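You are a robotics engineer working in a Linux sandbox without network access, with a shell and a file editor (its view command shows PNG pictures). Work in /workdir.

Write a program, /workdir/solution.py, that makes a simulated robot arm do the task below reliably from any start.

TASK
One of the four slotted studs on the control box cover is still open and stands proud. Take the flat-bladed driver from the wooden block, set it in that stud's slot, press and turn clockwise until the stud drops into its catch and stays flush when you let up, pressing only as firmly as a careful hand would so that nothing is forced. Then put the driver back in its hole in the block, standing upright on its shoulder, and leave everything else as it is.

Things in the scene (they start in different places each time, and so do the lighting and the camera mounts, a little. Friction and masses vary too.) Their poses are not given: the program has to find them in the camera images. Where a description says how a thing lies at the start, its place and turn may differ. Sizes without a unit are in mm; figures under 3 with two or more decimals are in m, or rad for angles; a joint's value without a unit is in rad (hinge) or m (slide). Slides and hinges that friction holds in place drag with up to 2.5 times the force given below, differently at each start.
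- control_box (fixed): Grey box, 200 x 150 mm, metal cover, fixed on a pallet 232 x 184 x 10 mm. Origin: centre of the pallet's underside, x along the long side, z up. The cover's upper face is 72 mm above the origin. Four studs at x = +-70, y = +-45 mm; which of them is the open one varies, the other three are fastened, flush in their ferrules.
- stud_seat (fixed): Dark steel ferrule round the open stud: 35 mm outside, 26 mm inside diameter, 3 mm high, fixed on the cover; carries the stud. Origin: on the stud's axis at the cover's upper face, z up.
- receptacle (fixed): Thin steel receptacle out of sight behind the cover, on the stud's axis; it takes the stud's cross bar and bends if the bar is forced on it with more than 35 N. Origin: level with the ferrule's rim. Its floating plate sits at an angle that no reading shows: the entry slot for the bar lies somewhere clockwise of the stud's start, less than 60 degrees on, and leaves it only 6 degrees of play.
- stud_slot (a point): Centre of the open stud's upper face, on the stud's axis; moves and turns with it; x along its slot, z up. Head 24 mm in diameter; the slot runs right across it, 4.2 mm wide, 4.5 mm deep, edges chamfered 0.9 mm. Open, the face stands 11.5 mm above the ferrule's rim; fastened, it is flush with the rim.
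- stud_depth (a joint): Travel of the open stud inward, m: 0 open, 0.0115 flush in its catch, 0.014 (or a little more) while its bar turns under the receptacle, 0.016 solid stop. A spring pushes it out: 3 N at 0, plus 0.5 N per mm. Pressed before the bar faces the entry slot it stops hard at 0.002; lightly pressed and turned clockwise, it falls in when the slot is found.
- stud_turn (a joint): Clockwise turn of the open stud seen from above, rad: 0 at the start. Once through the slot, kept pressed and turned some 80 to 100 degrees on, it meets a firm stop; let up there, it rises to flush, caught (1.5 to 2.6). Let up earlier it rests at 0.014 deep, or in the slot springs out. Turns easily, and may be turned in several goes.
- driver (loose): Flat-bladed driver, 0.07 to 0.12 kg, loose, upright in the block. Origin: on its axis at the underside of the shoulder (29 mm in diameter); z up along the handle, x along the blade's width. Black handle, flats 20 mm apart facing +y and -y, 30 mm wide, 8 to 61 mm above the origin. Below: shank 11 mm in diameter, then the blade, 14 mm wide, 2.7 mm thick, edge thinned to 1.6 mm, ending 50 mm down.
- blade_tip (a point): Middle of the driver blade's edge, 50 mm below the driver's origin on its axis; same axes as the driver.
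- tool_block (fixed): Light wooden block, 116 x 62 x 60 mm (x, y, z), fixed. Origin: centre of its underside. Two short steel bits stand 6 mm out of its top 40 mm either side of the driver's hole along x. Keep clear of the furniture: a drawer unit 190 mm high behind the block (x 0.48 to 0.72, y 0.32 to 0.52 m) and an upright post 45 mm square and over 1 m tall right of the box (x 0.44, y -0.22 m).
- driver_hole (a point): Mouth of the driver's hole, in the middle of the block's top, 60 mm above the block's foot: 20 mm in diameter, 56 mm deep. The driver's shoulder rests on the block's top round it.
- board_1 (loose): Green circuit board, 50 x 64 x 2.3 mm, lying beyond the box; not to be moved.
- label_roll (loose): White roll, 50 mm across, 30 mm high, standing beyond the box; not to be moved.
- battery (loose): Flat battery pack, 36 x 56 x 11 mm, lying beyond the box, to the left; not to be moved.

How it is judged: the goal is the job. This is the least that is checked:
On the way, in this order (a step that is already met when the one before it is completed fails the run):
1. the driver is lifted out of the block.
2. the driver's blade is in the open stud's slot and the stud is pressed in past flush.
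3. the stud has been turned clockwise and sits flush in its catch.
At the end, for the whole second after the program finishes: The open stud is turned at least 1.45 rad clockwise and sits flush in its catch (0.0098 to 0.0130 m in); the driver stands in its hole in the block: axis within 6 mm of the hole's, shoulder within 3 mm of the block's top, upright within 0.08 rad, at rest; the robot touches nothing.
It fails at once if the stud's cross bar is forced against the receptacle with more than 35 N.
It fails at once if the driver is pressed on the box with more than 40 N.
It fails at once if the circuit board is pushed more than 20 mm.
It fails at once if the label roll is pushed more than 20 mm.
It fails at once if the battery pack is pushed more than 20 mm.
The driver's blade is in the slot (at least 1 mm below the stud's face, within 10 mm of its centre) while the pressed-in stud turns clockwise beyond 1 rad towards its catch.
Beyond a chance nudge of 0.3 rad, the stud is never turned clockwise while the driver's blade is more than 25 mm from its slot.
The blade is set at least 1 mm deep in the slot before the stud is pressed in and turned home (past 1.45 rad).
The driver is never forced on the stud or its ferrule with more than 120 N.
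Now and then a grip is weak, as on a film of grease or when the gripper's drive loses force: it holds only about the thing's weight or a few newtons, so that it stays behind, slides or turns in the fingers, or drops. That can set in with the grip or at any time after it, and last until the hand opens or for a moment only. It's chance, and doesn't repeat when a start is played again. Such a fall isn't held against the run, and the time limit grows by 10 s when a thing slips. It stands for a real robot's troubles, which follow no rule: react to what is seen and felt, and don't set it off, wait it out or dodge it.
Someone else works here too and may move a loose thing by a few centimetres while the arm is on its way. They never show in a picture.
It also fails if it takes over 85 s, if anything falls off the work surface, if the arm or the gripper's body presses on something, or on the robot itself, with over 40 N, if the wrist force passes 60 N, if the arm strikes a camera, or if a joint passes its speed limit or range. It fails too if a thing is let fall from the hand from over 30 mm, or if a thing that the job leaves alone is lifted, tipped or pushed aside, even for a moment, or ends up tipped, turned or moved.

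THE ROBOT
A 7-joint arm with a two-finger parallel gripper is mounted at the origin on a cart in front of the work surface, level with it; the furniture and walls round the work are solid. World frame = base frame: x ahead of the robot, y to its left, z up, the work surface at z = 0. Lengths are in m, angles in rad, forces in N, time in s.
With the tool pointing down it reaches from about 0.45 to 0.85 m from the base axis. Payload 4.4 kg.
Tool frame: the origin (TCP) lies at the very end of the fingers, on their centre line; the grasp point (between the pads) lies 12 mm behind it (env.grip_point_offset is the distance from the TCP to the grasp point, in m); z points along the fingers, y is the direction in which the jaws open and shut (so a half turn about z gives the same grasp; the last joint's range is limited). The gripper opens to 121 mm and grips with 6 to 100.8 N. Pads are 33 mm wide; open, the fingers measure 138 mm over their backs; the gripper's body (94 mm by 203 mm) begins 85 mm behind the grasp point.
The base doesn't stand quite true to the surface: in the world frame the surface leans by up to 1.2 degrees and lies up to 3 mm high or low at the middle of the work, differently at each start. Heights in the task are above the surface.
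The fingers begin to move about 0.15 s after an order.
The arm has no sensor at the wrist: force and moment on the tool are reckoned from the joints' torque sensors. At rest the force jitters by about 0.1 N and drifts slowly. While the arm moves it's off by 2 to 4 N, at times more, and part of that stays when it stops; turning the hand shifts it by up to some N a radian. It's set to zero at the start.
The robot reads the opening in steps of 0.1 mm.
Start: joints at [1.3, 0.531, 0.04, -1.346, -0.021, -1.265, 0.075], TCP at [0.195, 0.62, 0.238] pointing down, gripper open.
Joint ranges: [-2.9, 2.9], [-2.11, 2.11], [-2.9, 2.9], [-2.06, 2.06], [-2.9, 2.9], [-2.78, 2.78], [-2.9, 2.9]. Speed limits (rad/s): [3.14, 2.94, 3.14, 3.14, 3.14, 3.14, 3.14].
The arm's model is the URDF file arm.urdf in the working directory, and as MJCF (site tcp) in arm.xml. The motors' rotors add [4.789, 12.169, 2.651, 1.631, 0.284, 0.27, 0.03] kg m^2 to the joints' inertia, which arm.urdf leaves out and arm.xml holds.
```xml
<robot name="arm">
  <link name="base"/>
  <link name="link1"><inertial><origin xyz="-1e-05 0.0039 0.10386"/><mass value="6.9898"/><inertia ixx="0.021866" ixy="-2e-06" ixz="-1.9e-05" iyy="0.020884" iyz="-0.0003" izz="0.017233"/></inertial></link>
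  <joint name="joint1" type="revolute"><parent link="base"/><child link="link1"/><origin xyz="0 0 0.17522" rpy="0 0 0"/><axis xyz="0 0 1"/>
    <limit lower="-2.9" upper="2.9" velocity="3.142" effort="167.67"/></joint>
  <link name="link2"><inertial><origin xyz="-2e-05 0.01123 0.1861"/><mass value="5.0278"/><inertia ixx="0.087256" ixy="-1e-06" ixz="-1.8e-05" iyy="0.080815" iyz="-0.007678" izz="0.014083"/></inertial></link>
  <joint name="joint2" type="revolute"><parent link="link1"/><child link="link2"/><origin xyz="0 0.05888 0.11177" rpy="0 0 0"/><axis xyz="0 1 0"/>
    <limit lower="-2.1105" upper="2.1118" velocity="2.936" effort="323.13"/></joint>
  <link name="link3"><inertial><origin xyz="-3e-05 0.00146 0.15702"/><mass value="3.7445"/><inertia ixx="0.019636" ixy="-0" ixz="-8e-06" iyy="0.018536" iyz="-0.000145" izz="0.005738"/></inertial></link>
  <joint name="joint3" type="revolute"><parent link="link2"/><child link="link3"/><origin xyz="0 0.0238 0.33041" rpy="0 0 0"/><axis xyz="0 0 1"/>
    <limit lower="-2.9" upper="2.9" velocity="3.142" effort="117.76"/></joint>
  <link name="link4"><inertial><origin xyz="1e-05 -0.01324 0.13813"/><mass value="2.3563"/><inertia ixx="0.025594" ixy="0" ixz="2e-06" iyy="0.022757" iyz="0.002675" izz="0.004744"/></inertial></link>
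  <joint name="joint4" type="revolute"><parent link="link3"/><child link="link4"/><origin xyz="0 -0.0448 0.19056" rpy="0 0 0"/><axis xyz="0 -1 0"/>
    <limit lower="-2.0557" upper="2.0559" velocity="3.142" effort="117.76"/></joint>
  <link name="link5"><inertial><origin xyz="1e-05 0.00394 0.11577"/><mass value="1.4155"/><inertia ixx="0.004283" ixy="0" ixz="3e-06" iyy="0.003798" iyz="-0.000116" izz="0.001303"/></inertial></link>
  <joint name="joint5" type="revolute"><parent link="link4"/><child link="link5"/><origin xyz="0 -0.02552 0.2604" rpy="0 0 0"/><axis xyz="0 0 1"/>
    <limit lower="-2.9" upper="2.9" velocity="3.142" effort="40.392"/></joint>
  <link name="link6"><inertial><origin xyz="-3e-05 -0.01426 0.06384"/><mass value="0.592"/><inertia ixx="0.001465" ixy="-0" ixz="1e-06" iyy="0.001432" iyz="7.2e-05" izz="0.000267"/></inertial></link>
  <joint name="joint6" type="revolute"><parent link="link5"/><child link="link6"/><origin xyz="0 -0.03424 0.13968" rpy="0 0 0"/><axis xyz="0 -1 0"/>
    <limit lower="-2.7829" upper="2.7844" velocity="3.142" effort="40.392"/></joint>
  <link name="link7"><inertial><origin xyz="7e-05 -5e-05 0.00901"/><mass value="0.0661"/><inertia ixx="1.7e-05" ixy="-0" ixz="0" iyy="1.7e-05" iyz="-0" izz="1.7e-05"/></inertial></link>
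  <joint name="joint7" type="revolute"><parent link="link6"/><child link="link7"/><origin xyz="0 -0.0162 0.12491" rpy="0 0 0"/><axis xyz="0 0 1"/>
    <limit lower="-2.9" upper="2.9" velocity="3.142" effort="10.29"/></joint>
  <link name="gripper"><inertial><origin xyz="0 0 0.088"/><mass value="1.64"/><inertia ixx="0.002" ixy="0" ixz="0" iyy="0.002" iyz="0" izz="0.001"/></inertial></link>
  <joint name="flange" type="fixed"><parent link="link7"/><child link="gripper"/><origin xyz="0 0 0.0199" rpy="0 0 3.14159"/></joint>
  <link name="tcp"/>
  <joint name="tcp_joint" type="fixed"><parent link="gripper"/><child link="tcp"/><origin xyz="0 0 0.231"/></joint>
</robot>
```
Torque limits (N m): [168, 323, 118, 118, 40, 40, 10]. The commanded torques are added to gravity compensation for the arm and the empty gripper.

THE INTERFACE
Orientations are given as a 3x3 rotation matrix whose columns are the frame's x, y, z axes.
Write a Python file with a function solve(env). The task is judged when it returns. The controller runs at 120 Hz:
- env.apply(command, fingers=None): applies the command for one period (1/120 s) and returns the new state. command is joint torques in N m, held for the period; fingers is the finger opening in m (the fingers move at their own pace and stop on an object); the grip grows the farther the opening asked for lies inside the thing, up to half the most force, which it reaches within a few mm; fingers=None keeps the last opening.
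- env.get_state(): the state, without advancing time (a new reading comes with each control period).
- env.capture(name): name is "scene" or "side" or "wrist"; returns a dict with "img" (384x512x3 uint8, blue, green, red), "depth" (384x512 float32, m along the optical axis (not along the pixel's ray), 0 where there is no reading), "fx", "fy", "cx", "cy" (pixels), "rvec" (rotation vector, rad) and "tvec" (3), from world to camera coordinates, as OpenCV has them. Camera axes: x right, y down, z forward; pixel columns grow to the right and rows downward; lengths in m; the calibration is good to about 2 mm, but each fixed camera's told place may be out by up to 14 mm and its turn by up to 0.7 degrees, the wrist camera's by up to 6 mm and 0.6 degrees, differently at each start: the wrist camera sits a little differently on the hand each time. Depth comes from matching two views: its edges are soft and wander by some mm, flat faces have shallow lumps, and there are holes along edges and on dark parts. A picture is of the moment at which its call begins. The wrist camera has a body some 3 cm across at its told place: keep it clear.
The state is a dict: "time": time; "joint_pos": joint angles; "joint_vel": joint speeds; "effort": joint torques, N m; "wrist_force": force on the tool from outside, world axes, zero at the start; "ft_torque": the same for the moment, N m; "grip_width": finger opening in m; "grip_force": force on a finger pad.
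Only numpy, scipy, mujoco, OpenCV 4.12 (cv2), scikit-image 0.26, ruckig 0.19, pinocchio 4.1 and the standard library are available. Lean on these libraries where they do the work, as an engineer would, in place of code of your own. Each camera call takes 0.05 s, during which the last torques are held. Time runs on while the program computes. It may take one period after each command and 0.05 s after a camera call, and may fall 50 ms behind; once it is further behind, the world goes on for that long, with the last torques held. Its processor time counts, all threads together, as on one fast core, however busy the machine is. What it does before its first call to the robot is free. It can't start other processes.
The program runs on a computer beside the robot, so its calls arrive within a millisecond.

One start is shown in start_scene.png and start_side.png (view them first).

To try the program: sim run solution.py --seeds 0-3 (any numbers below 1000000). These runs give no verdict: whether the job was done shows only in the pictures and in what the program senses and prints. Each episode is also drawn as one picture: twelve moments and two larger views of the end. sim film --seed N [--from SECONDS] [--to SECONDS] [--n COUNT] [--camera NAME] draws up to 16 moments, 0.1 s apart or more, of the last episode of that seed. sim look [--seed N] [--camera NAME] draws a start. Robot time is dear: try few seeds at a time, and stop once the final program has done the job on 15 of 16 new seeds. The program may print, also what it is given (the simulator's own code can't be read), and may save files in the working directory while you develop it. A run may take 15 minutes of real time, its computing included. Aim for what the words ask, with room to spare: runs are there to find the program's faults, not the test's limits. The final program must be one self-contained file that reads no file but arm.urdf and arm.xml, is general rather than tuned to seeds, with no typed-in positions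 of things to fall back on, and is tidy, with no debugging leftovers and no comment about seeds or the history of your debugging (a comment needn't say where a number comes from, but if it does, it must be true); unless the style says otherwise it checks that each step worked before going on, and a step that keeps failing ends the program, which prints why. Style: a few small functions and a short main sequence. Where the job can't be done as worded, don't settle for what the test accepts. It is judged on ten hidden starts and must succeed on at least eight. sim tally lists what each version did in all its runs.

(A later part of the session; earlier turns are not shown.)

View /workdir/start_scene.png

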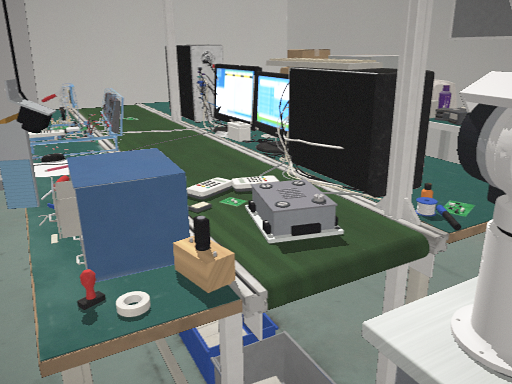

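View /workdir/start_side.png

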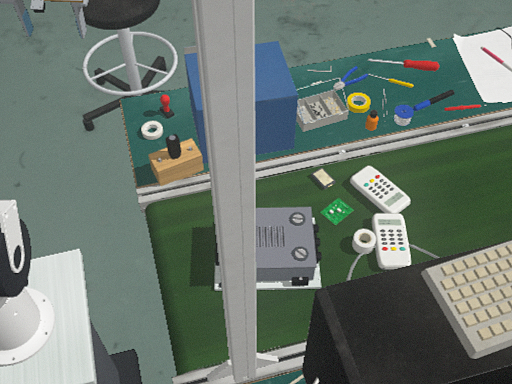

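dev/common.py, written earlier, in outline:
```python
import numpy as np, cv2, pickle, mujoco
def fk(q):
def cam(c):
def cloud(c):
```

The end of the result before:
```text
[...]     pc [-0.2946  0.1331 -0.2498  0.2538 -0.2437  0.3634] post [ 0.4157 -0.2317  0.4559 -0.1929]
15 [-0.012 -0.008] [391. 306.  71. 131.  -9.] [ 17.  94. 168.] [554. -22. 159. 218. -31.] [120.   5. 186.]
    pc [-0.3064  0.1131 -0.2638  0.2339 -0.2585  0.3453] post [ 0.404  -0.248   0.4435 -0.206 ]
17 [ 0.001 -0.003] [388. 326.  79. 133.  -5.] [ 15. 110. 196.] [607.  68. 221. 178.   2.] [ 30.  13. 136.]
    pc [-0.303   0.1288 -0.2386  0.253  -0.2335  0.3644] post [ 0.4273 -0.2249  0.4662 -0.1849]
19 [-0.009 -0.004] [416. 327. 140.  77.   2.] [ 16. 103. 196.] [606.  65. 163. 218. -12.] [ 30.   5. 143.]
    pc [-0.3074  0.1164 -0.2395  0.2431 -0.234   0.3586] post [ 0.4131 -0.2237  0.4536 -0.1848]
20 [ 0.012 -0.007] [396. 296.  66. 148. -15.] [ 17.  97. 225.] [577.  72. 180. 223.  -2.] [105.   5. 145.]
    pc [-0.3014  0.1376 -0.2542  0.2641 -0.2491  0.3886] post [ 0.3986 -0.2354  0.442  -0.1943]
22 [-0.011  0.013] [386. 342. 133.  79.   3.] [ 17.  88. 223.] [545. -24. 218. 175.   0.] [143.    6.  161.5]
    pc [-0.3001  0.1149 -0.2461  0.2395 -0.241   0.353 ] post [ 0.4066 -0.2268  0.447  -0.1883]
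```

```bash
cd /workdir/dev; cat > a4.py <<'E'
from common import *
from scipy.spatial.transform import Rotation as Rot
def down(y): c,s=np.cos(y),np.sin(y); return np.array([[c,s,0],[s,-c,0],[0,0,-1.]])
def ik(p,yaw,q3=0):
    q=np.array([0,.4,q3,-1.8,0,-.9,0.]); f=[0,1,3,4,5,6]
    for _ in range(40):
        x,R=fk(q); J=np.zeros((6,7)); mujoco.mj_jacSite(m,d,J[:3],J[3:],0)
        q[f]+=.7*np.linalg.solve(J[:,f],np.r_[p-x,Rot.from_matrix(down(yaw)@R.T).as_rotvec()])
    return q
for z in (.068,.125,.165,.2,.25):
    print(z,[round(ik(np.array([r,0,z]),0)[3],3) for r in (.36,.38,.40,.42,.44,.46,.48,.5,.75)])
for q3 in (-.8,-.4,0,.4,.8): print(ik(np.array([.43,0,.125]),0,q3))
log,pics=pickle.load(open('/workdir/data/p1.pkl','rb')); log=log[40:]
g=lambda k:np.array([l[k] for l in log]); t=g('time')
plot(t,[('eff7, -Tz',np.c_[g('effort')[:,6],g('ft_torque')[:,2],g('tau')[:,6]]),('Fz',g('wrist_force')[:,2]),('v7',g('joint_vel')[:,6]),('w',g('grip_width'))],'/workdir/pics/p.png',H=240)
E
python3 a4.py
```

View /workdir/pics/p.png

```text
0.068 [np.float64(-2.303), np.float64(-2.256), np.float64(-2.209), np.float64(-2.161), np.float64(-2.112), np.float64(-2.062), np.float64(-2.012), np.float64(-1.96), np.float64(-1.192)]
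0.125 [np.float64(-2.237), np.float64(-2.193), np.float64(-2.147), np.float64(-2.101), np.float64(-2.054), np.float64(-2.006), np.float64(-1.956), np.float64(-1.906), np.float64(-1.137)]
0.165 [np.float64(-2.181), np.float64(-2.138), np.float64(-2.095), np.float64(-2.05), np.float64(-2.004), np.float64(-1.957), np.float64(-1.908), np.float64(-1.859), np.float64(-1.087)]
0.2 [np.float64(-2.126), np.float64(-2.085), np.float64(-2.043), np.float64(-1.999), np.float64(-1.954), np.float64(-1.908), np.float64(-1.861), np.float64(-1.812), np.float64(-1.035)]
0.25 [np.float64(-2.04), np.float64(-2.001), np.float64(-1.96), np.float64(-1.918), np.float64(-1.874), np.float64(-1.829), np.float64(-1.783), np.float64(-1.735), np.float64(-0.944)]
[ 0.6527  0.5628 -0.8    -1.9132  0.5179 -0.8839 -0.4104]
[ 0.4014  0.3876 -0.4    -1.993   0.2067 -0.7996 -0.1168]
[ 0.0887  0.2884  0.     -2.0775 -0.     -0.7757  0.0887]
[-0.2416  0.2331  0.4    -2.1587 -0.1294 -0.7718  0.2416]
[-0.5667  0.2085  0.8    -2.2303 -0.2135 -0.7764  0.3758]
```

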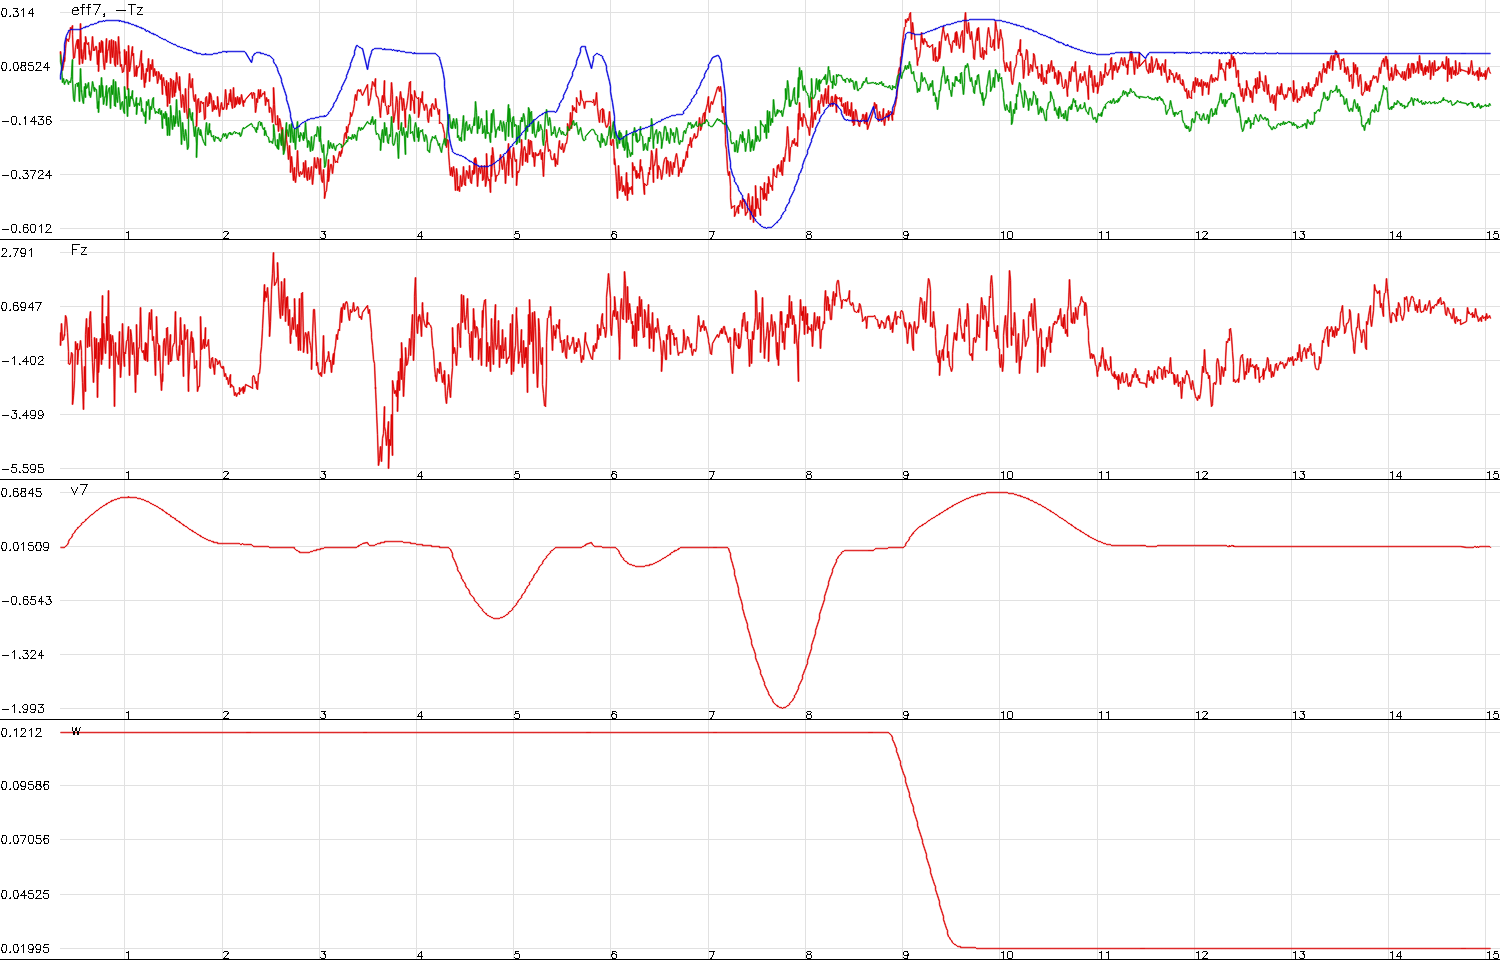

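```bash
cd /workdir; cat > solution.py <<'E'
"""Fasten the open quarter-turn stud with the flat driver, then put the driver back."""
import cv2
import mujoco
import numpy as np
import ruckig
from scipy.spatial.transform import Rotation

DT = 1 / 120
UP = np.array([0.0, 0.0, 1.0])

# Sizes of the things, m.
COVER_SIZE, COVER_HEIGHT = (0.200, 0.150), 0.072
STUD_PLACES = np.array([[0.07, 0.045], [-0.07, 0.045], [-0.07, -0.045], [0.07, -0.045]])
STUD_RADIUS, FERRULE_HEIGHT, STUD_PROUD, SLOT_DEPTH = 0.012, 0.003, 0.0115, 0.0045
BLOCK_SIZE, BLOCK_HEIGHT = (0.116, 0.062), 0.060
BLADE_LENGTH, BLADE_WIDTH, HANDLE_TOP, HANDLE_FLATS, CAP_RADIUS = 0.050, 0.014, 0.061, 0.020, 0.009
TIP_REACH = BLADE_LENGTH + 0.008          # fingertips on the shoulder to the blade's edge

# Furniture and the room that the gripper's body needs, m.
POST, POST_HALF, DRAWER_Y = np.array([0.44, -0.22]), 0.0225, 0.32
BODY_RADIUS, BODY_ABOVE_TIP = 0.112 + 0.008, TIP_REACH + 0.097

# Arm.
SWIVEL = -0.8                             # joint 3: elbow away from the post, longer reach inward
BANDWIDTH = 28.0
DRY_FRICTION = np.array([2.0, 2.5, 1.5, 1.2, 0.37, 0.43, 0.12])
WET_FRICTION = np.array([2.0, 1.5, 1.3, 0.7, 0.3, 0.35, 0.18])
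WRIST_END = 2.82

# Work.
VIEW_RANGE = 0.29
SEARCH_PRESS, FULL_PRESS, TWIST_LIMIT, TURN_RATE = 10.0, 17.0, 0.2, 0.35
OPEN, LOOSE, SHUT = 0.05, 0.0225, 0.0


class Failure(Exception):
    """A step did not work."""


def orientation(pose):
    """Hand orientation for a pose (x, y, z, lean about x, lean about y, yaw, swivel)."""
    c, s = np.cos(pose[5]), np.sin(pose[5])
    down = np.array([[c, s, 0], [s, -c, 0], [0, 0, -1]])
    return Rotation.from_rotvec([pose[3], pose[4], 0]).as_matrix() @ down


class Arm:
    """Computed-torque control of the point where the held driver's tip is."""

    def __init__(self, env):
        self.env = env
        self.model = mujoco.MjModel.from_xml_path("arm.xml")
        self.model.opt.gravity[:] = 0
        self.model.site("tcp").pos[2] += TIP_REACH
        self.data = mujoco.MjData(self.model)
        self.state = env.get_state()
        self.q, self.speed, self.integral = self.state["joint_pos"].copy(), np.zeros(7), np.zeros(7)
        tip, axes = self.hand()
        self.pose = np.r_[tip, axes[1, 2], -axes[0, 2], np.arctan2(axes[1, 0], axes[0, 0]), self.q[2]]
        self.force, self.fingers, self.gentle = 0.0, None, False
        self.camera_error = np.zeros(3)
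        self.camera_place = axes.T @ (Picture(env.capture("wrist")).origin - tip)

    def kinematics(self, q, speed=0.0):
        self.data.qpos[:], self.data.qvel[:] = q, speed
        mujoco.mj_forward(self.model, self.data)
        return self.data.site_xpos[0].copy(), self.data.site_xmat[0].reshape(3, 3).copy()

    def hand(self):
        return self.kinematics(self.state["joint_pos"])

    def joints_for(self, pose, steps=2):
        q, free, jacobian = self.q.copy(), [0, 1, 3, 4, 5, 6], np.zeros((6, 7))
        q[2], wanted = pose[6], orientation(pose)
        for _ in range(steps):
            tip, axes = self.kinematics(q)
            mujoco.mj_jacSite(self.model, self.data, jacobian[:3], jacobian[3:], 0)
            error = np.r_[pose[:3] - tip, Rotation.from_matrix(wanted @ axes.T).as_rotvec()]
            q[free] += np.linalg.solve(jacobian[:, free], error)
        return q

    def step(self, pose):
        """Follow the pose for one period. When gentle, nothing winds up and the twist is capped."""
        q = self.joints_for(pose)
        if np.any(np.abs(q) > self.model.jnt_range[:, 1] - 0.01):
            raise Failure("the hand's goal is out of reach")
        speed = (q - self.q) / DT
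        error = self.q - self.state["joint_pos"]
        if not self.gentle:
            self.integral += 4 * error * DT
        wanted = (np.clip((speed - self.speed) / DT, -8, 8) + BANDWIDTH ** 2 * (error + self.integral)
                  + 1.6 * BANDWIDTH * ((speed + self.speed) / 2 - self.state["joint_vel"]))
        self.kinematics(self.state["joint_pos"], self.state["joint_vel"])
        torque = np.zeros(7)
        mujoco.mj_mulM(self.model, self.data, torque, wanted)
        if self.gentle:
            torque[6] = np.clip(torque[6], -TWIST_LIMIT, TWIST_LIMIT)
        torque += self.data.qfrc_bias + DRY_FRICTION * np.tanh(speed / 0.01) + WET_FRICTION * speed
        self.pose, self.q, self.speed = np.array(pose), q, speed
        self.state = self.env.apply(torque, self.fingers)
        self.force += 0.25 * (self.state["wrist_force"][2] - self.force)

    def hold(self, seconds):
        for _ in range(round(seconds / DT)):
            self.step(self.pose)

    def move(self, tip, yaw=None, lean=(0, 0), speed=0.45):
        """Go in a straight line and stop."""
        goal = ruckig.InputParameter(7)
        goal.synchronization = ruckig.Synchronization.Phase
        goal.current_position = self.pose
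        goal.target_position = np.r_[tip, lean, self.pose[5] if yaw is None else yaw, SWIVEL]
        goal.max_velocity = [speed] * 3 + [0.6, 0.6, 1.6, 1.0]
        goal.max_acceleration = [1.2] * 3 + [2.0, 2.0, 5.0, 3.0]
        goal.max_jerk = [8.0] * 3 + [15.0, 15.0, 30.0, 20.0]
        path = ruckig.Trajectory(7)
        ruckig.Ruckig(7).calculate(goal, path)
        for time in np.arange(DT, path.duration + DT, DT):
            self.step(np.array(path.at_time(min(time, path.duration))[0]))

    def nudge(self, sink=0.0, turn=0.0):
        """One period of sinking (m/s) and turning clockwise (rad/s)."""
        self.step(self.pose - DT * np.array([0, 0, sink, 0, 0, turn, 0]))

    def grip(self, opening, seconds):
        self.fingers = opening
        self.hold(seconds)

    def look(self):
        self.hold(0.15)
        picture = Picture(self.env.capture("wrist"), self.hand()[1] @ self.camera_error)
        self.state = self.env.get_state()
        return picture

    def look_down_on(self, point, yaw, distance=VIEW_RANGE, ahead=0.0):
        """Take a picture with the camera straight above the point, or a little ahead of it."""
        axes = orientation([0, 0, 0, 0, 0, yaw])
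        self.move(point + distance * UP - axes @ (self.camera_place - [ahead, 0, 0]), yaw)
        return self.look()


class Picture:
    """A colour and depth picture with its points in the world frame."""

    def __init__(self, shot, shift=0.0):
        self.image, self.depth = shot["img"], shot["depth"]
        self.lens = np.array([[shot["fx"], 0, shot["cx"]], [0, shot["fy"], shot["cy"]], [0, 0, 1]])
        self.axes = cv2.Rodrigues(np.asarray(shot["rvec"]))[0].T
        self.origin = shift - self.axes @ shot["tvec"]
        rows, columns = np.indices(self.depth.shape, np.float32)
        rays = np.dstack([columns * self.depth, rows * self.depth, self.depth])
        self.points = cv2.transform(rays, np.c_[self.axes @ np.linalg.inv(self.lens), self.origin])
        self.points[self.depth == 0] = np.nan

    def heights_near(self, xy, inner, outer):
        distance = np.hypot(self.points[..., 0] - xy[0], self.points[..., 1] - xy[1])
        heights = self.points[(distance >= inner) & (distance < outer), 2]
        if len(heights) < 20:
            raise Failure("no depth readings where a thing should be")
        return heights

    def plan(self, centre, half, cell):
        """Brightness and height resampled on a level square: x along columns, y along rows."""
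        to_plane = np.array([[cell, 0, centre[0] - half], [0, cell, centre[1] - half], [0, 0, centre[2]]])
        to_plane[:, 2] -= self.origin
        warp, size = self.lens @ self.axes.T @ to_plane, (2 * round(half / cell) + 1,) * 2
        grey = cv2.cvtColor(self.image, cv2.COLOR_BGR2GRAY).astype(np.float32)
        return (cv2.warpPerspective(grey, warp, size, flags=cv2.WARP_INVERSE_MAP | cv2.INTER_LINEAR),
                cv2.warpPerspective(self.points[..., 2], warp, size, flags=cv2.WARP_INVERSE_MAP))


def find_top(picture, wooden, size, height, slack, cell):
    """Centre and yaw of the wooden or grey rectangle of this size at about this height."""
    hue, saturation, _ = cv2.split(cv2.cvtColor(picture.image, cv2.COLOR_BGR2HSV))
    colour = (hue < 30) & (saturation > 50) if wooden else saturation < 60
    points = picture.points[colour & (np.abs(picture.points[..., 2] - height) < slack)]
    points = points[(points[:, 0] > 0.2) & (np.hypot(points[:, 0], points[:, 1]) < 0.95)]
    cells = tuple(((points[:, :2] + [0, 1]) / cell).astype(int).T)
    grid = np.zeros((int(1 / cell) + 1, int(2 / cell) + 1), np.uint8)
    grid[cells] = 1
    labels = cv2.connectedComponents(grid)[1][cells]
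    found = []
    for label in np.flatnonzero(np.bincount(labels) > 200):
        face = points[labels == label]
        centre, sides, angle = cv2.minAreaRect(face[:, :2].copy())
        yaw = np.radians(angle if sides[0] > sides[1] else angle + 90)
        misfit = np.abs(np.sort(sides)[::-1] - size).max()
        found.append((misfit, np.r_[centre, np.median(face[:, 2])], yaw))
    misfit, centre, yaw = min(found, key=lambda item: item[0], default=(np.inf, None, None))
    if misfit > 7 * cell:
        raise Failure(f"cannot see the {'wooden block' if wooden else 'control box'}")
    return centre, yaw


def find_disc(picture, guess, radius, reach=0.008, cell=0.0002):
    """Centre of a level disc that is brighter than what surrounds it."""
    grey = cv2.GaussianBlur(np.log(picture.plan(guess, radius + reach, cell)[0] + 10), (0, 0), 2)
    slope = np.dstack(np.gradient(grey)[::-1])
    slope /= np.linalg.norm(slope, axis=2, keepdims=True) + 0.02
    span = round(radius / cell) + 3
    offsets = np.dstack(np.mgrid[-span:span + 1, -span:span + 1][::-1]) * cell
    distance = np.linalg.norm(offsets, axis=2, keepdims=True)
    rim = np.exp(-((distance - radius) / (2 * cell)) ** 2)
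    score = cv2.matchTemplate(slope, np.float32(-offsets / radius * rim / rim.sum()), cv2.TM_CCORR)
    _, best, _, place = cv2.minMaxLoc(score)
    print("disc", round(best, 2))
    if best < 0.25:
        raise Failure("cannot make out a round face")
    return guess + np.r_[(np.array(place) - len(score) // 2) * cell, 0]


def long_axis(weights):
    moments = cv2.moments(np.float32(weights))
    return 0.5 * np.arctan2(2 * moments["mu11"], moments["mu20"] - moments["mu02"])


def stud_rise(picture, xy):
    """Height of a stud's face, and how far it stands above its ferrule's rim."""
    face = np.percentile(picture.heights_near(xy, 0, 0.009), 70)
    return face, face - np.median(picture.heights_near(xy, 0.020, 0.026)) - FERRULE_HEIGHT


def see_stud(picture, guess):
    """Centre of a stud's face, its slot's direction and its rise above the rim."""
    face, rise = stud_rise(picture, guess)
    centre = find_disc(picture, np.r_[guess[:2], face], STUD_RADIUS)
    heights = picture.plan(centre, 0.009, 0.0003)[1]
    window = np.hypot(*np.mgrid[-30:31, -30:31]) <= 30
    groove = np.clip(np.nan_to_num(face - heights - 0.0015), 0, 0.002)
    return centre, long_axis(groove * window), rise


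def locate_open_stud(arm, box):
    """Find the proud stud; two views at different yaws also give the wrist camera's offset."""
    picture = arm.look_down_on(box, -np.pi / 2, distance=0.40, ahead=0.06)
    box, yaw = find_top(picture, False, COVER_SIZE, COVER_HEIGHT, 0.02, 0.004)
    places = box[:2] + STUD_PLACES @ Rotation.from_euler("z", yaw).as_matrix()[:2, :2].T
    faces, rises = np.transpose([stud_rise(picture, place) for place in places])
    print("box", box, yaw, rises)
    if rises.max() < STUD_PROUD / 2:
        raise Failure("no stud stands proud")
    guess = np.r_[places[rises.argmax()], faces[rises.argmax()]]
    seen, rows = [], []
    for yaw in (-2.4, -1.0):
        centre, slot, rise = see_stud(arm.look_down_on(guess, yaw), guess)
        print("stud", centre, slot, rise)
        seen.append(centre)
        rows.append(np.c_[np.eye(2), -arm.hand()[1][:2, :2]])
    solution = np.linalg.solve(np.vstack(rows), np.ravel(np.array(seen)[:, :2]))
    arm.camera_error[:2] = solution[2:]
    print("calib", solution)
    return np.r_[solution[:2], np.mean(seen, axis=0)[2]], slot


def locate_driver(arm, block):
    """Mouth of the hole, and the top and yaw of the handle standing in it."""
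    picture = arm.look_down_on(block + HANDLE_TOP * UP, np.pi / 2)
    hole, block_yaw = find_top(picture, True, BLOCK_SIZE, BLOCK_HEIGHT, 0.02, 0.002)
    height = np.median(picture.heights_near(hole, 0, 0.007))
    print("hole", hole, block_yaw, height - hole[2])
    if abs(height - hole[2] - HANDLE_TOP) > 0.008:
        raise Failure("the driver is not standing in the block")
    cap = find_disc(picture, np.r_[hole[:2], height], CAP_RADIUS)
    heights = picture.plan(cap, 0.024, 0.0005)[1]
    handle = cv2.morphologyEx(np.uint8(heights > height - 0.012), cv2.MORPH_CLOSE, np.ones((9, 9)))
    print("cap", cap, long_axis(handle))
    return hole, cap, long_axis(handle)


def touch_down(arm, force, travel, speed=0.008):
    """Sink until the force has grown by this much; tells whether it did within the travel."""
    floor, readings = arm.pose[2] - travel, []
    while arm.pose[2] > floor:
        arm.nudge(sink=speed * min(1, (len(readings) + 1) / 10))
        if len(readings) < 30:
            readings.append(arm.force)
        elif arm.force - np.mean(readings[10:]) > force:
            return np.mean(readings[10:])
    return None


def take_driver(arm, hole, cap, yaw):
    """Square the handle up, set the fingertips on its shoulder, grip and lift."""
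    arm.fingers = OPEN
    arm.move(cap + (0.03 - TIP_REACH) * UP, yaw)
    arm.move(cap - (0.016 + TIP_REACH) * UP)
    arm.grip(LOOSE, 0.5)
    arm.move(arm.pose[:3], 0.0)
    arm.move(np.r_[cap[:2], hole[2] - BLADE_LENGTH + 0.011])
    if touch_down(arm, 6.0, 0.022) is None:
        raise Failure("the fingers did not find the driver's shoulder")
    height_error = arm.hand()[0][2] + BLADE_LENGTH - hole[2]
    print("height error", height_error, arm.state["time"])
    arm.grip(SHUT, 0.5)
    arm.look()
    arm.move(arm.pose[:3] + 0.08 * UP)
    arm.look()
    return height_error


def lean_from_post(stud):
    """Tilt that lets the gripper's body swing past the post."""
    away = stud[:2] - np.clip(stud[:2], POST - POST_HALF, POST + POST_HALF)
    gap = np.linalg.norm(away)
    return np.array([-away[1], away[0]]) / gap * max(0, BODY_RADIUS - gap) / BODY_ABOVE_TIP


def press(arm, zero, force, turn=0.0):
    arm.nudge(np.clip(0.0008 * (force - arm.force + zero), -0.01, 0.01), turn)


def stalled(arm):
    return arm.q[6] - arm.state["joint_pos"][6] > 0.04


def turn_stud(arm, stud, slot):
    lean = lean_from_post(stud)
    wrist = arm.joints_for(np.r_[stud, lean, arm.pose[5], SWIVEL], 8)[6]
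    yaw = slot + np.pi * np.floor((arm.pose[5] + wrist + WRIST_END - slot) / np.pi)
    arm.move(stud + 0.025 * UP, yaw, lean)
    arm.move(stud + 0.004 * UP, yaw, lean)
    arm.look()
    arm.gentle = True
    zero = touch_down(arm, 7.0, 0.016)
    print("contact", arm.hand()[0] - stud, zero, arm.state["time"])
    if zero is None:
        raise Failure("no stud")
    while arm.hand()[0][2] > stud[2] - SLOT_DEPTH - 0.004 and not stalled(arm) and yaw - arm.pose[5] < 1.4:
        press(arm, zero, SEARCH_PRESS, TURN_RATE)
    print("entry", arm.hand()[0] - stud, yaw - arm.pose[5], stalled(arm), arm.state["time"])
    arm.pose[5] += arm.q[6] - arm.state["joint_pos"][6]
    for _ in range(360):
        press(arm, zero, FULL_PRESS)
        if arm.hand()[0][2] < stud[2] - SLOT_DEPTH - 0.0165:
            break
    print("in", arm.hand()[0] - stud, arm.state["time"])
    arm.move(arm.pose[:3] + 0.0007 * UP, lean=lean)
    while not stalled(arm) and arm.q[6] < WRIST_END:
        arm.nudge(turn=TURN_RATE)
    print("stop", yaw - arm.pose[5], arm.state["time"])
    arm.move(arm.pose[:3], arm.pose[5] + 0.06, lean)
    arm.move(arm.pose[:3] + 0.012 * UP, lean=lean, speed=0.015)
    arm.gentle = False
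    arm.look()
    arm.move(stud + 0.025 * UP, lean=lean)


def solve(env):
    arm = Arm(env)
    scene = Picture(env.capture("scene"))
    box = find_top(scene, False, COVER_SIZE, COVER_HEIGHT, 0.025, 0.007)[0]
    block = find_top(scene, True, BLOCK_SIZE, BLOCK_HEIGHT, 0.025, 0.007)[0]
    box[2], block[2] = COVER_HEIGHT, BLOCK_HEIGHT
    stud, slot = locate_open_stud(arm, box)
    hole, cap, yaw = locate_driver(arm, block)
    error = take_driver(arm, hole, cap, yaw)
    via = np.array([hole[0] + 0.03, DRAWER_Y - 0.1, arm.pose[2] + 0.02])
    arm.move(via)
    turn_stud(arm, stud + error * UP, slot)
    print("after", see_stud(arm.look_down_on(stud, -1.5), stud))
    arm.move(via, 0.0)
    arm.move(hole + (error + 0.015) * UP)
    arm.look()
    arm.move(hole + (error + 0.005 - BLADE_LENGTH) * UP, speed=0.06)
    print(touch_down(arm, 5.0, 0.01), arm.hand()[0] - hole)
    arm.grip(OPEN, 0.5)
    arm.move(arm.pose[:3] + 0.12 * UP)
    locate_driver(arm, block)
E
cat > dev/run.sh <<'E'
#!/bin/bash
# usage: run.sh seed...   runs solution.py with a recorder appended
cd /workdir
for s in "$@"; do
 ( f=dev/rec_$s.py; cat solution.py > $f; sed "s/@SEED@/$s/" dev/recorder.py >> $f; sim run $f --seeds $s > data/out_$s.txt 2>&1; rm $f ) &
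 while [ $(jobs -r | wc -l) -ge 3 ]; do sleep 1; done
done; wait
for s in "$@"; do cat data/out_$s.txt; done
E
cat > dev/recorder.py <<'E'


_solve = solve
def solve(env):
    import pickle
    np.set_printoptions(precision=4, suppress=True, linewidth=150)
    log, pics = [], []
    class Rec:
        def __getattr__(s, k): return getattr(env, k)
        def apply(s, t, f=None):
            st = env.apply(t, f); log.append(dict(st, tau=np.array(t), f=-1 if f is None else f)); return st
        def capture(s, n):
            st = env.get_state(); c = env.capture(n); pics.append(dict(c, s=st, name=n)); return c
    try: _solve(Rec())
    finally: pickle.dump((log, pics), open('data/r_@SEED@.pkl', 'wb'))
E
chmod +x dev/run.sh
cat > dev/t0.py <<'E'
from common import *
import sys,time,glob; sys.path.insert(0,'/workdir'); import solution as S
for f in sorted(glob.glob('/workdir/data/p0_*')):
    t=time.process_time(); p=S.Picture(pickle.load(open(f,'rb'))['scene'])
    print(f[-8:],S.find_top(p,False,S.COVER_SIZE,.072,.025,.007),S.find_top(p,True,S.BLOCK_SIZE,.06,.025,.007),round(time.process_time()-t,3))
log,pics=pickle.load(open('/workdir/data/p1.pkl','rb'))
for i in (2,3,5):
    p=S.Picture(pics[i]); print(S.see_stud(p,p.points[{2:(156,314),3:(113,236),5:(123,291)}[i]]+[.002,.002,0]))
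for i in (0,1):
    p=S.Picture(pics[i]); h=S.find_top(p,True,S.BLOCK_SIZE,.06,.02,.002); print(h); z=np.median(p.heights_near(h[0],0,.007)); print(z)
    for r in (.008,.0085,.009,.0095): print(r,S.find_disc(p,np.r_[h[0][:2],z],r))
E
cd dev; python3 t0.py
```

```text
p0_0.pkl (array([ 0.6424, -0.0615,  0.0672]), np.float64(3.1012116746131397)) (array([0.4109, 0.3208, 0.0623]), np.float64(0.10754011761545934)) 0.021
p0_1.pkl (array([0.5624, 0.0874, 0.0625]), np.float64(3.0301422914471763)) (array([0.3932, 0.3056, 0.0539]), np.float64(3.094028862837087)) 0.013
0_10.pkl (array([ 0.5076, -0.0576,  0.0766]), np.float64(3.0645805596093725)) (array([0.4015, 0.3207, 0.0678]), np.float64(2.9494768730833845)) 0.013
0_15.pkl (array([ 0.5545, -0.021 ,  0.0564]), np.float64(2.602314517073653)) (array([0.3913, 0.3055, 0.0515]), np.float64(2.9759821169904526)) 0.014
0_17.pkl (array([0.6152, 0.0683, 0.0745]), np.float64(0.04159337057934444)) (array([0.3939, 0.3235, 0.0636]), np.float64(3.0592538379550502)) 0.015
0_19.pkl (array([0.6129, 0.0632, 0.0644]), np.float64(2.9275633183697765)) (array([0.42  , 0.3297, 0.0527]), np.float64(0.0390436934412162)) 0.014
p0_2.pkl (array([0.5954, 0.0179, 0.0568]), np.float64(0.12159574089430114)) (array([0.4031, 0.3155, 0.0512]), np.float64(2.960161342218728)) 0.013
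Traceback (most recent call last):
  File "/workdir/dev/t0.py", line 5, in <module>
    print(f[-8:],S.find_top(p,False,S.COVER_SIZE,.072,.025,.007),S.find_top(p,True,S.BLOCK_SIZE,.06,.025,.007),round(time.process_time()-t,3))
                 ~~~~~~~~~~^^^^^^^^^^^^^^^^^^^^^^^^^^^^^^^^^^^^^
  File "/workdir/solution.py", line 191, in find_top
    raise Failure(f"cannot see the {'wooden block' if wooden else 'control box'}")
solution.Failure: cannot see the control box
```

```bash
cd /workdir; python3 - <<'E'
s=open('solution.py').read()
s=s.replace('''    points = picture.points[colour & (np.abs(picture.points[..., 2] - height) < slack)]
    points = points[(points[:, 0] > 0.2) & (np.hypot(points[:, 0], points[:, 1]) < 0.95)]
''','''    x, y, z = cv2.split(picture.points)
    in_reach = (x > 0.2) & (np.hypot(x, y) < 0.9)
    surface = np.median(z[in_reach & (np.abs(z) < 0.035)])
    points = picture.points[colour & in_reach & (np.abs(z - surface - height) < slack)]
''').replace("    misfit, centre, yaw = min(found","    print(sorted(round(f[0],3) for f in found))\n    misfit, centre, yaw = min(found")
open('solution.py','w').write(s)
E
cd dev; python3 t0.py
```

```text
[np.float64(0.037), np.float64(0.125), np.float64(0.132), np.float64(0.152)]
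[np.float64(0.025), np.float64(0.061)]
p0_0.pkl (array([ 0.6424, -0.0615,  0.0675]), np.float64(3.1012116746131397)) (array([0.4109, 0.3208, 0.0637]), np.float64(0.10754011761545934)) 0.064
[np.float64(0.03), np.float64(0.12), np.float64(0.133), np.float64(0.169)]
[np.float64(0.018), np.float64(0.063)]
p0_1.pkl (array([0.5624, 0.0874, 0.0623]), np.float64(3.0301422914471763)) (array([0.3933, 0.3052, 0.0532]), np.float64(3.111812121016091)) 0.048
[np.float64(0.041), np.float64(0.127), np.float64(0.145)]
[np.float64(0.021), np.float64(0.073)]
0_10.pkl (array([ 0.5076, -0.0577,  0.0772]), np.float64(3.0664743334605276)) (array([0.4018, 0.3206, 0.0695]), np.float64(2.9533796025028414)) 0.013
[np.float64(0.018), np.float64(0.123), np.float64(0.133), np.float64(0.157)]
[np.float64(0.015), np.float64(0.069)]
0_15.pkl (array([ 0.5541, -0.0217,  0.0562]), np.float64(2.602314517073653)) (array([0.3909, 0.3057, 0.051 ]), np.float64(2.9759821169904526)) 0.013
[np.float64(0.037), np.float64(0.117), np.float64(0.125)]
[np.float64(0.03), np.float64(0.063)]
0_17.pkl (array([0.6152, 0.0683, 0.0751]), np.float64(0.04159337057934444)) (array([0.3941, 0.3259, 0.0649]), np.float64(3.0592538379550502)) 0.013
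[np.float64(0.033), np.float64(0.134), np.float64(0.139), np.float64(0.14)]
[np.float64(0.033), np.float64(0.06)]
0_19.pkl (array([0.613 , 0.0632, 0.0641]), np.float64(2.9252800572091973)) (array([0.4201, 0.3264, 0.0519]), np.float64(0.03757190578716232)) 0.013
[np.float64(0.037), np.float64(0.125), np.float64(0.14), np.float64(0.151)]
[np.float64(0.026), np.float64(0.067)]
p0_2.pkl (array([0.5964, 0.0102, 0.0564]), np.float64(0.13231360773418982)) (array([0.4028, 0.3139, 0.0506]), np.float64(2.958311776841668)) 0.013
[np.float64(0.05), np.float64(0.108), np.float64(0.148), np.float64(0.162)]
Traceback (most recent call last):
  File "/workdir/dev/t0.py", line 5, in <module>
    print(f[-8:],S.find_top(p,False,S.COVER_SIZE,.072,.025,.007),S.find_top(p,True,S.BLOCK_SIZE,.06,.025,.007),round(time.process_time()-t,3))
                 ~~~~~~~~~~^^^^^^^^^^^^^^^^^^^^^^^^^^^^^^^^^^^^^
  File "/workdir/solution.py", line 194, in find_top
    raise Failure(f"cannot see the {'wooden block' if wooden else 'control box'}")
solution.Failure: cannot see the control box
```

```bash
cd /workdir; sed -i 's/misfit > 7 \* cell/misfit > 10 * cell/; /print(sorted(round/d' solution.py; cd dev; python3 t0.py
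```

```text
p0_0.pkl (array([ 0.6424, -0.0615,  0.0675]), np.float64(3.1012116746131397)) (array([0.4109, 0.3208, 0.0637]), np.float64(0.10754011761545934)) 0.059
p0_1.pkl (array([0.5624, 0.0874, 0.0623]), np.float64(3.0301422914471763)) (array([0.3933, 0.3052, 0.0532]), np.float64(3.111812121016091)) 0.017
0_10.pkl (array([ 0.5076, -0.0577,  0.0772]), np.float64(3.0664743334605276)) (array([0.4018, 0.3206, 0.0695]), np.float64(2.9533796025028414)) 0.016
0_15.pkl (array([ 0.5541, -0.0217,  0.0562]), np.float64(2.602314517073653)) (array([0.3909, 0.3057, 0.051 ]), np.float64(2.9759821169904526)) 0.015
0_17.pkl (array([0.6152, 0.0683, 0.0751]), np.float64(0.04159337057934444)) (array([0.3941, 0.3259, 0.0649]), np.float64(3.0592538379550502)) 0.015
0_19.pkl (array([0.613 , 0.0632, 0.0641]), np.float64(2.9252800572091973)) (array([0.4201, 0.3264, 0.0519]), np.float64(0.03757190578716232)) 0.015
p0_2.pkl (array([0.5964, 0.0102, 0.0564]), np.float64(0.13231360773418982)) (array([0.4028, 0.3139, 0.0506]), np.float64(2.958311776841668)) 0.016
0_20.pkl (array([0.591 , 0.0719, 0.0844]), np.float64(3.103566441648988)) (array([0.3904, 0.2963, 0.0655]), np.float64(2.8791079012841116)) 0.015
0_22.pkl (array([ 0.5495, -0.0275,  0.058 ]), np.float64(0.007512842973843482)) (array([0.388 , 0.3397, 0.0475]), np.float64(0.038154971618321536)) 0.015
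p0_3.pkl (array([ 0.5463, -0.068 ,  0.0673]), np.float64(0.059492551167172655)) (array([0.4123, 0.307 , 0.0524]), np.float64(3.0593471817512574)) 0.016
p0_4.pkl (array([ 0.5755, -0.0595,  0.0766]), np.float64(3.094220743593627)) (array([0.3808, 0.3261, 0.0664]), np.float64(0.09518152716224329)) 0.016
p0_5.pkl (array([ 0.5709, -0.048 ,  0.0691]), np.float64(0.027229806815894618)) (array([0.4045, 0.374 , 0.0604]), np.float64(0.11975186802407116)) 0.016
p0_7.pkl (array([0.5361, 0.0228, 0.0624]), np.float64(2.6720049820062006)) (array([0.3748, 0.3546, 0.0552]), np.float64(3.1186318107775115)) 0.016
p0_9.pkl (array([0.5563, 0.0253, 0.0713]), np.float64(0.27293865826965114)) (array([0.3898, 0.3668, 0.0619]), np.float64(3.0659923013032233)) 0.016
disc 0.31
(array([0.5723, 0.0089, 0.3337]), np.float64(-1.5699150529043402), np.float32(0.056734495))
disc 0.76
(array([0.5649, 0.0019, 0.0789]), np.float64(-1.1952181842415528), np.float32(-5.2185263e-05))
disc 0.73
(array([0.5665, 0.001 , 0.0786]), np.float64(-1.1946740735743346), np.float32(-0.00014905771))
(array([0.408 , 0.3385, 0.0679]), np.float64(0.11843322877745364))
0.39079884
disc 0.29
0.008 [0.4054 0.3385 0.3908]
disc 0.25
0.0085 [0.4058 0.3419 0.3908]
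disc 0.22
Traceback (most recent call last):
  File "/workdir/dev/t0.py", line 11, in <module>
    for r in (.008,.0085,.009,.0095): print(r,S.find_disc(p,np.r_[h[0][:2],z],r))
                                              ~~~~~~~~~~~^^^^^^^^^^^^^^^^^^^^^^^
  File "/workdir/solution.py", line 210, in find_disc
    raise Failure("cannot make out a round face")
solution.Failure: cannot make out a round face
```

```bash
cd /workdir; sed -i 's/self.points\[self.depth == 0\] = np.nan/self.points[self.depth < 0.15] = np.nan       # no reading, or the gripper itself/' solution.py; cd dev; python3 t0.py | tail -32
```

```text
0_22.pkl (array([ 0.5495, -0.0275,  0.058 ]), np.float64(0.007512842973843482)) (array([0.388 , 0.3397, 0.0475]), np.float64(0.038154971618321536)) 0.014
p0_3.pkl (array([ 0.5463, -0.068 ,  0.0673]), np.float64(0.059492551167172655)) (array([0.4123, 0.307 , 0.0524]), np.float64(3.0593471817512574)) 0.015
p0_4.pkl (array([ 0.5755, -0.0595,  0.0766]), np.float64(3.094220743593627)) (array([0.3808, 0.3261, 0.0664]), np.float64(0.09518152716224329)) 0.015
p0_5.pkl (array([ 0.5709, -0.048 ,  0.0691]), np.float64(0.027229806815894618)) (array([0.4045, 0.374 , 0.0604]), np.float64(0.11975186802407116)) 0.014
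p0_7.pkl (array([0.5361, 0.0228, 0.0624]), np.float64(2.6720049820062006)) (array([0.3748, 0.3546, 0.0552]), np.float64(3.1186318107775115)) 0.014
p0_9.pkl (array([0.5563, 0.0253, 0.0713]), np.float64(0.27293865826965114)) (array([0.3898, 0.3668, 0.0619]), np.float64(3.0659923013032233)) 0.014
disc 0.7
(array([0.5645, 0.0029, 0.0783]), np.float64(-1.1381399492971818), np.float32(-0.0012258231))
disc 0.76
(array([0.5649, 0.0019, 0.0789]), np.float64(-1.1952181842415528), np.float32(-5.2185263e-05))
disc 0.73
(array([0.5665, 0.001 , 0.0786]), np.float64(-1.1946740735743346), np.float32(-0.00014905771))
(array([0.408 , 0.3385, 0.0679]), np.float64(0.11843322877745364))
0.12960282
disc 0.79
0.008 [0.4108 0.3361 0.1296]
disc 0.56
0.0085 [0.4122 0.3357 0.1296]
disc 0.49
0.009 [0.4128 0.3355 0.1296]
disc 0.43
0.0095 [0.4136 0.3353 0.1296]
(array([0.4067, 0.3386, 0.0678]), np.float64(0.11538156241860228))
0.12967634
disc 0.77
0.008 [0.4109 0.3352 0.1297]
disc 0.43
0.0085 [0.4103 0.3346 0.1297]
disc 0.36
0.009 [0.4097 0.334  0.1297]
disc 0.28
0.0095 [0.4129 0.3332 0.1297]
```

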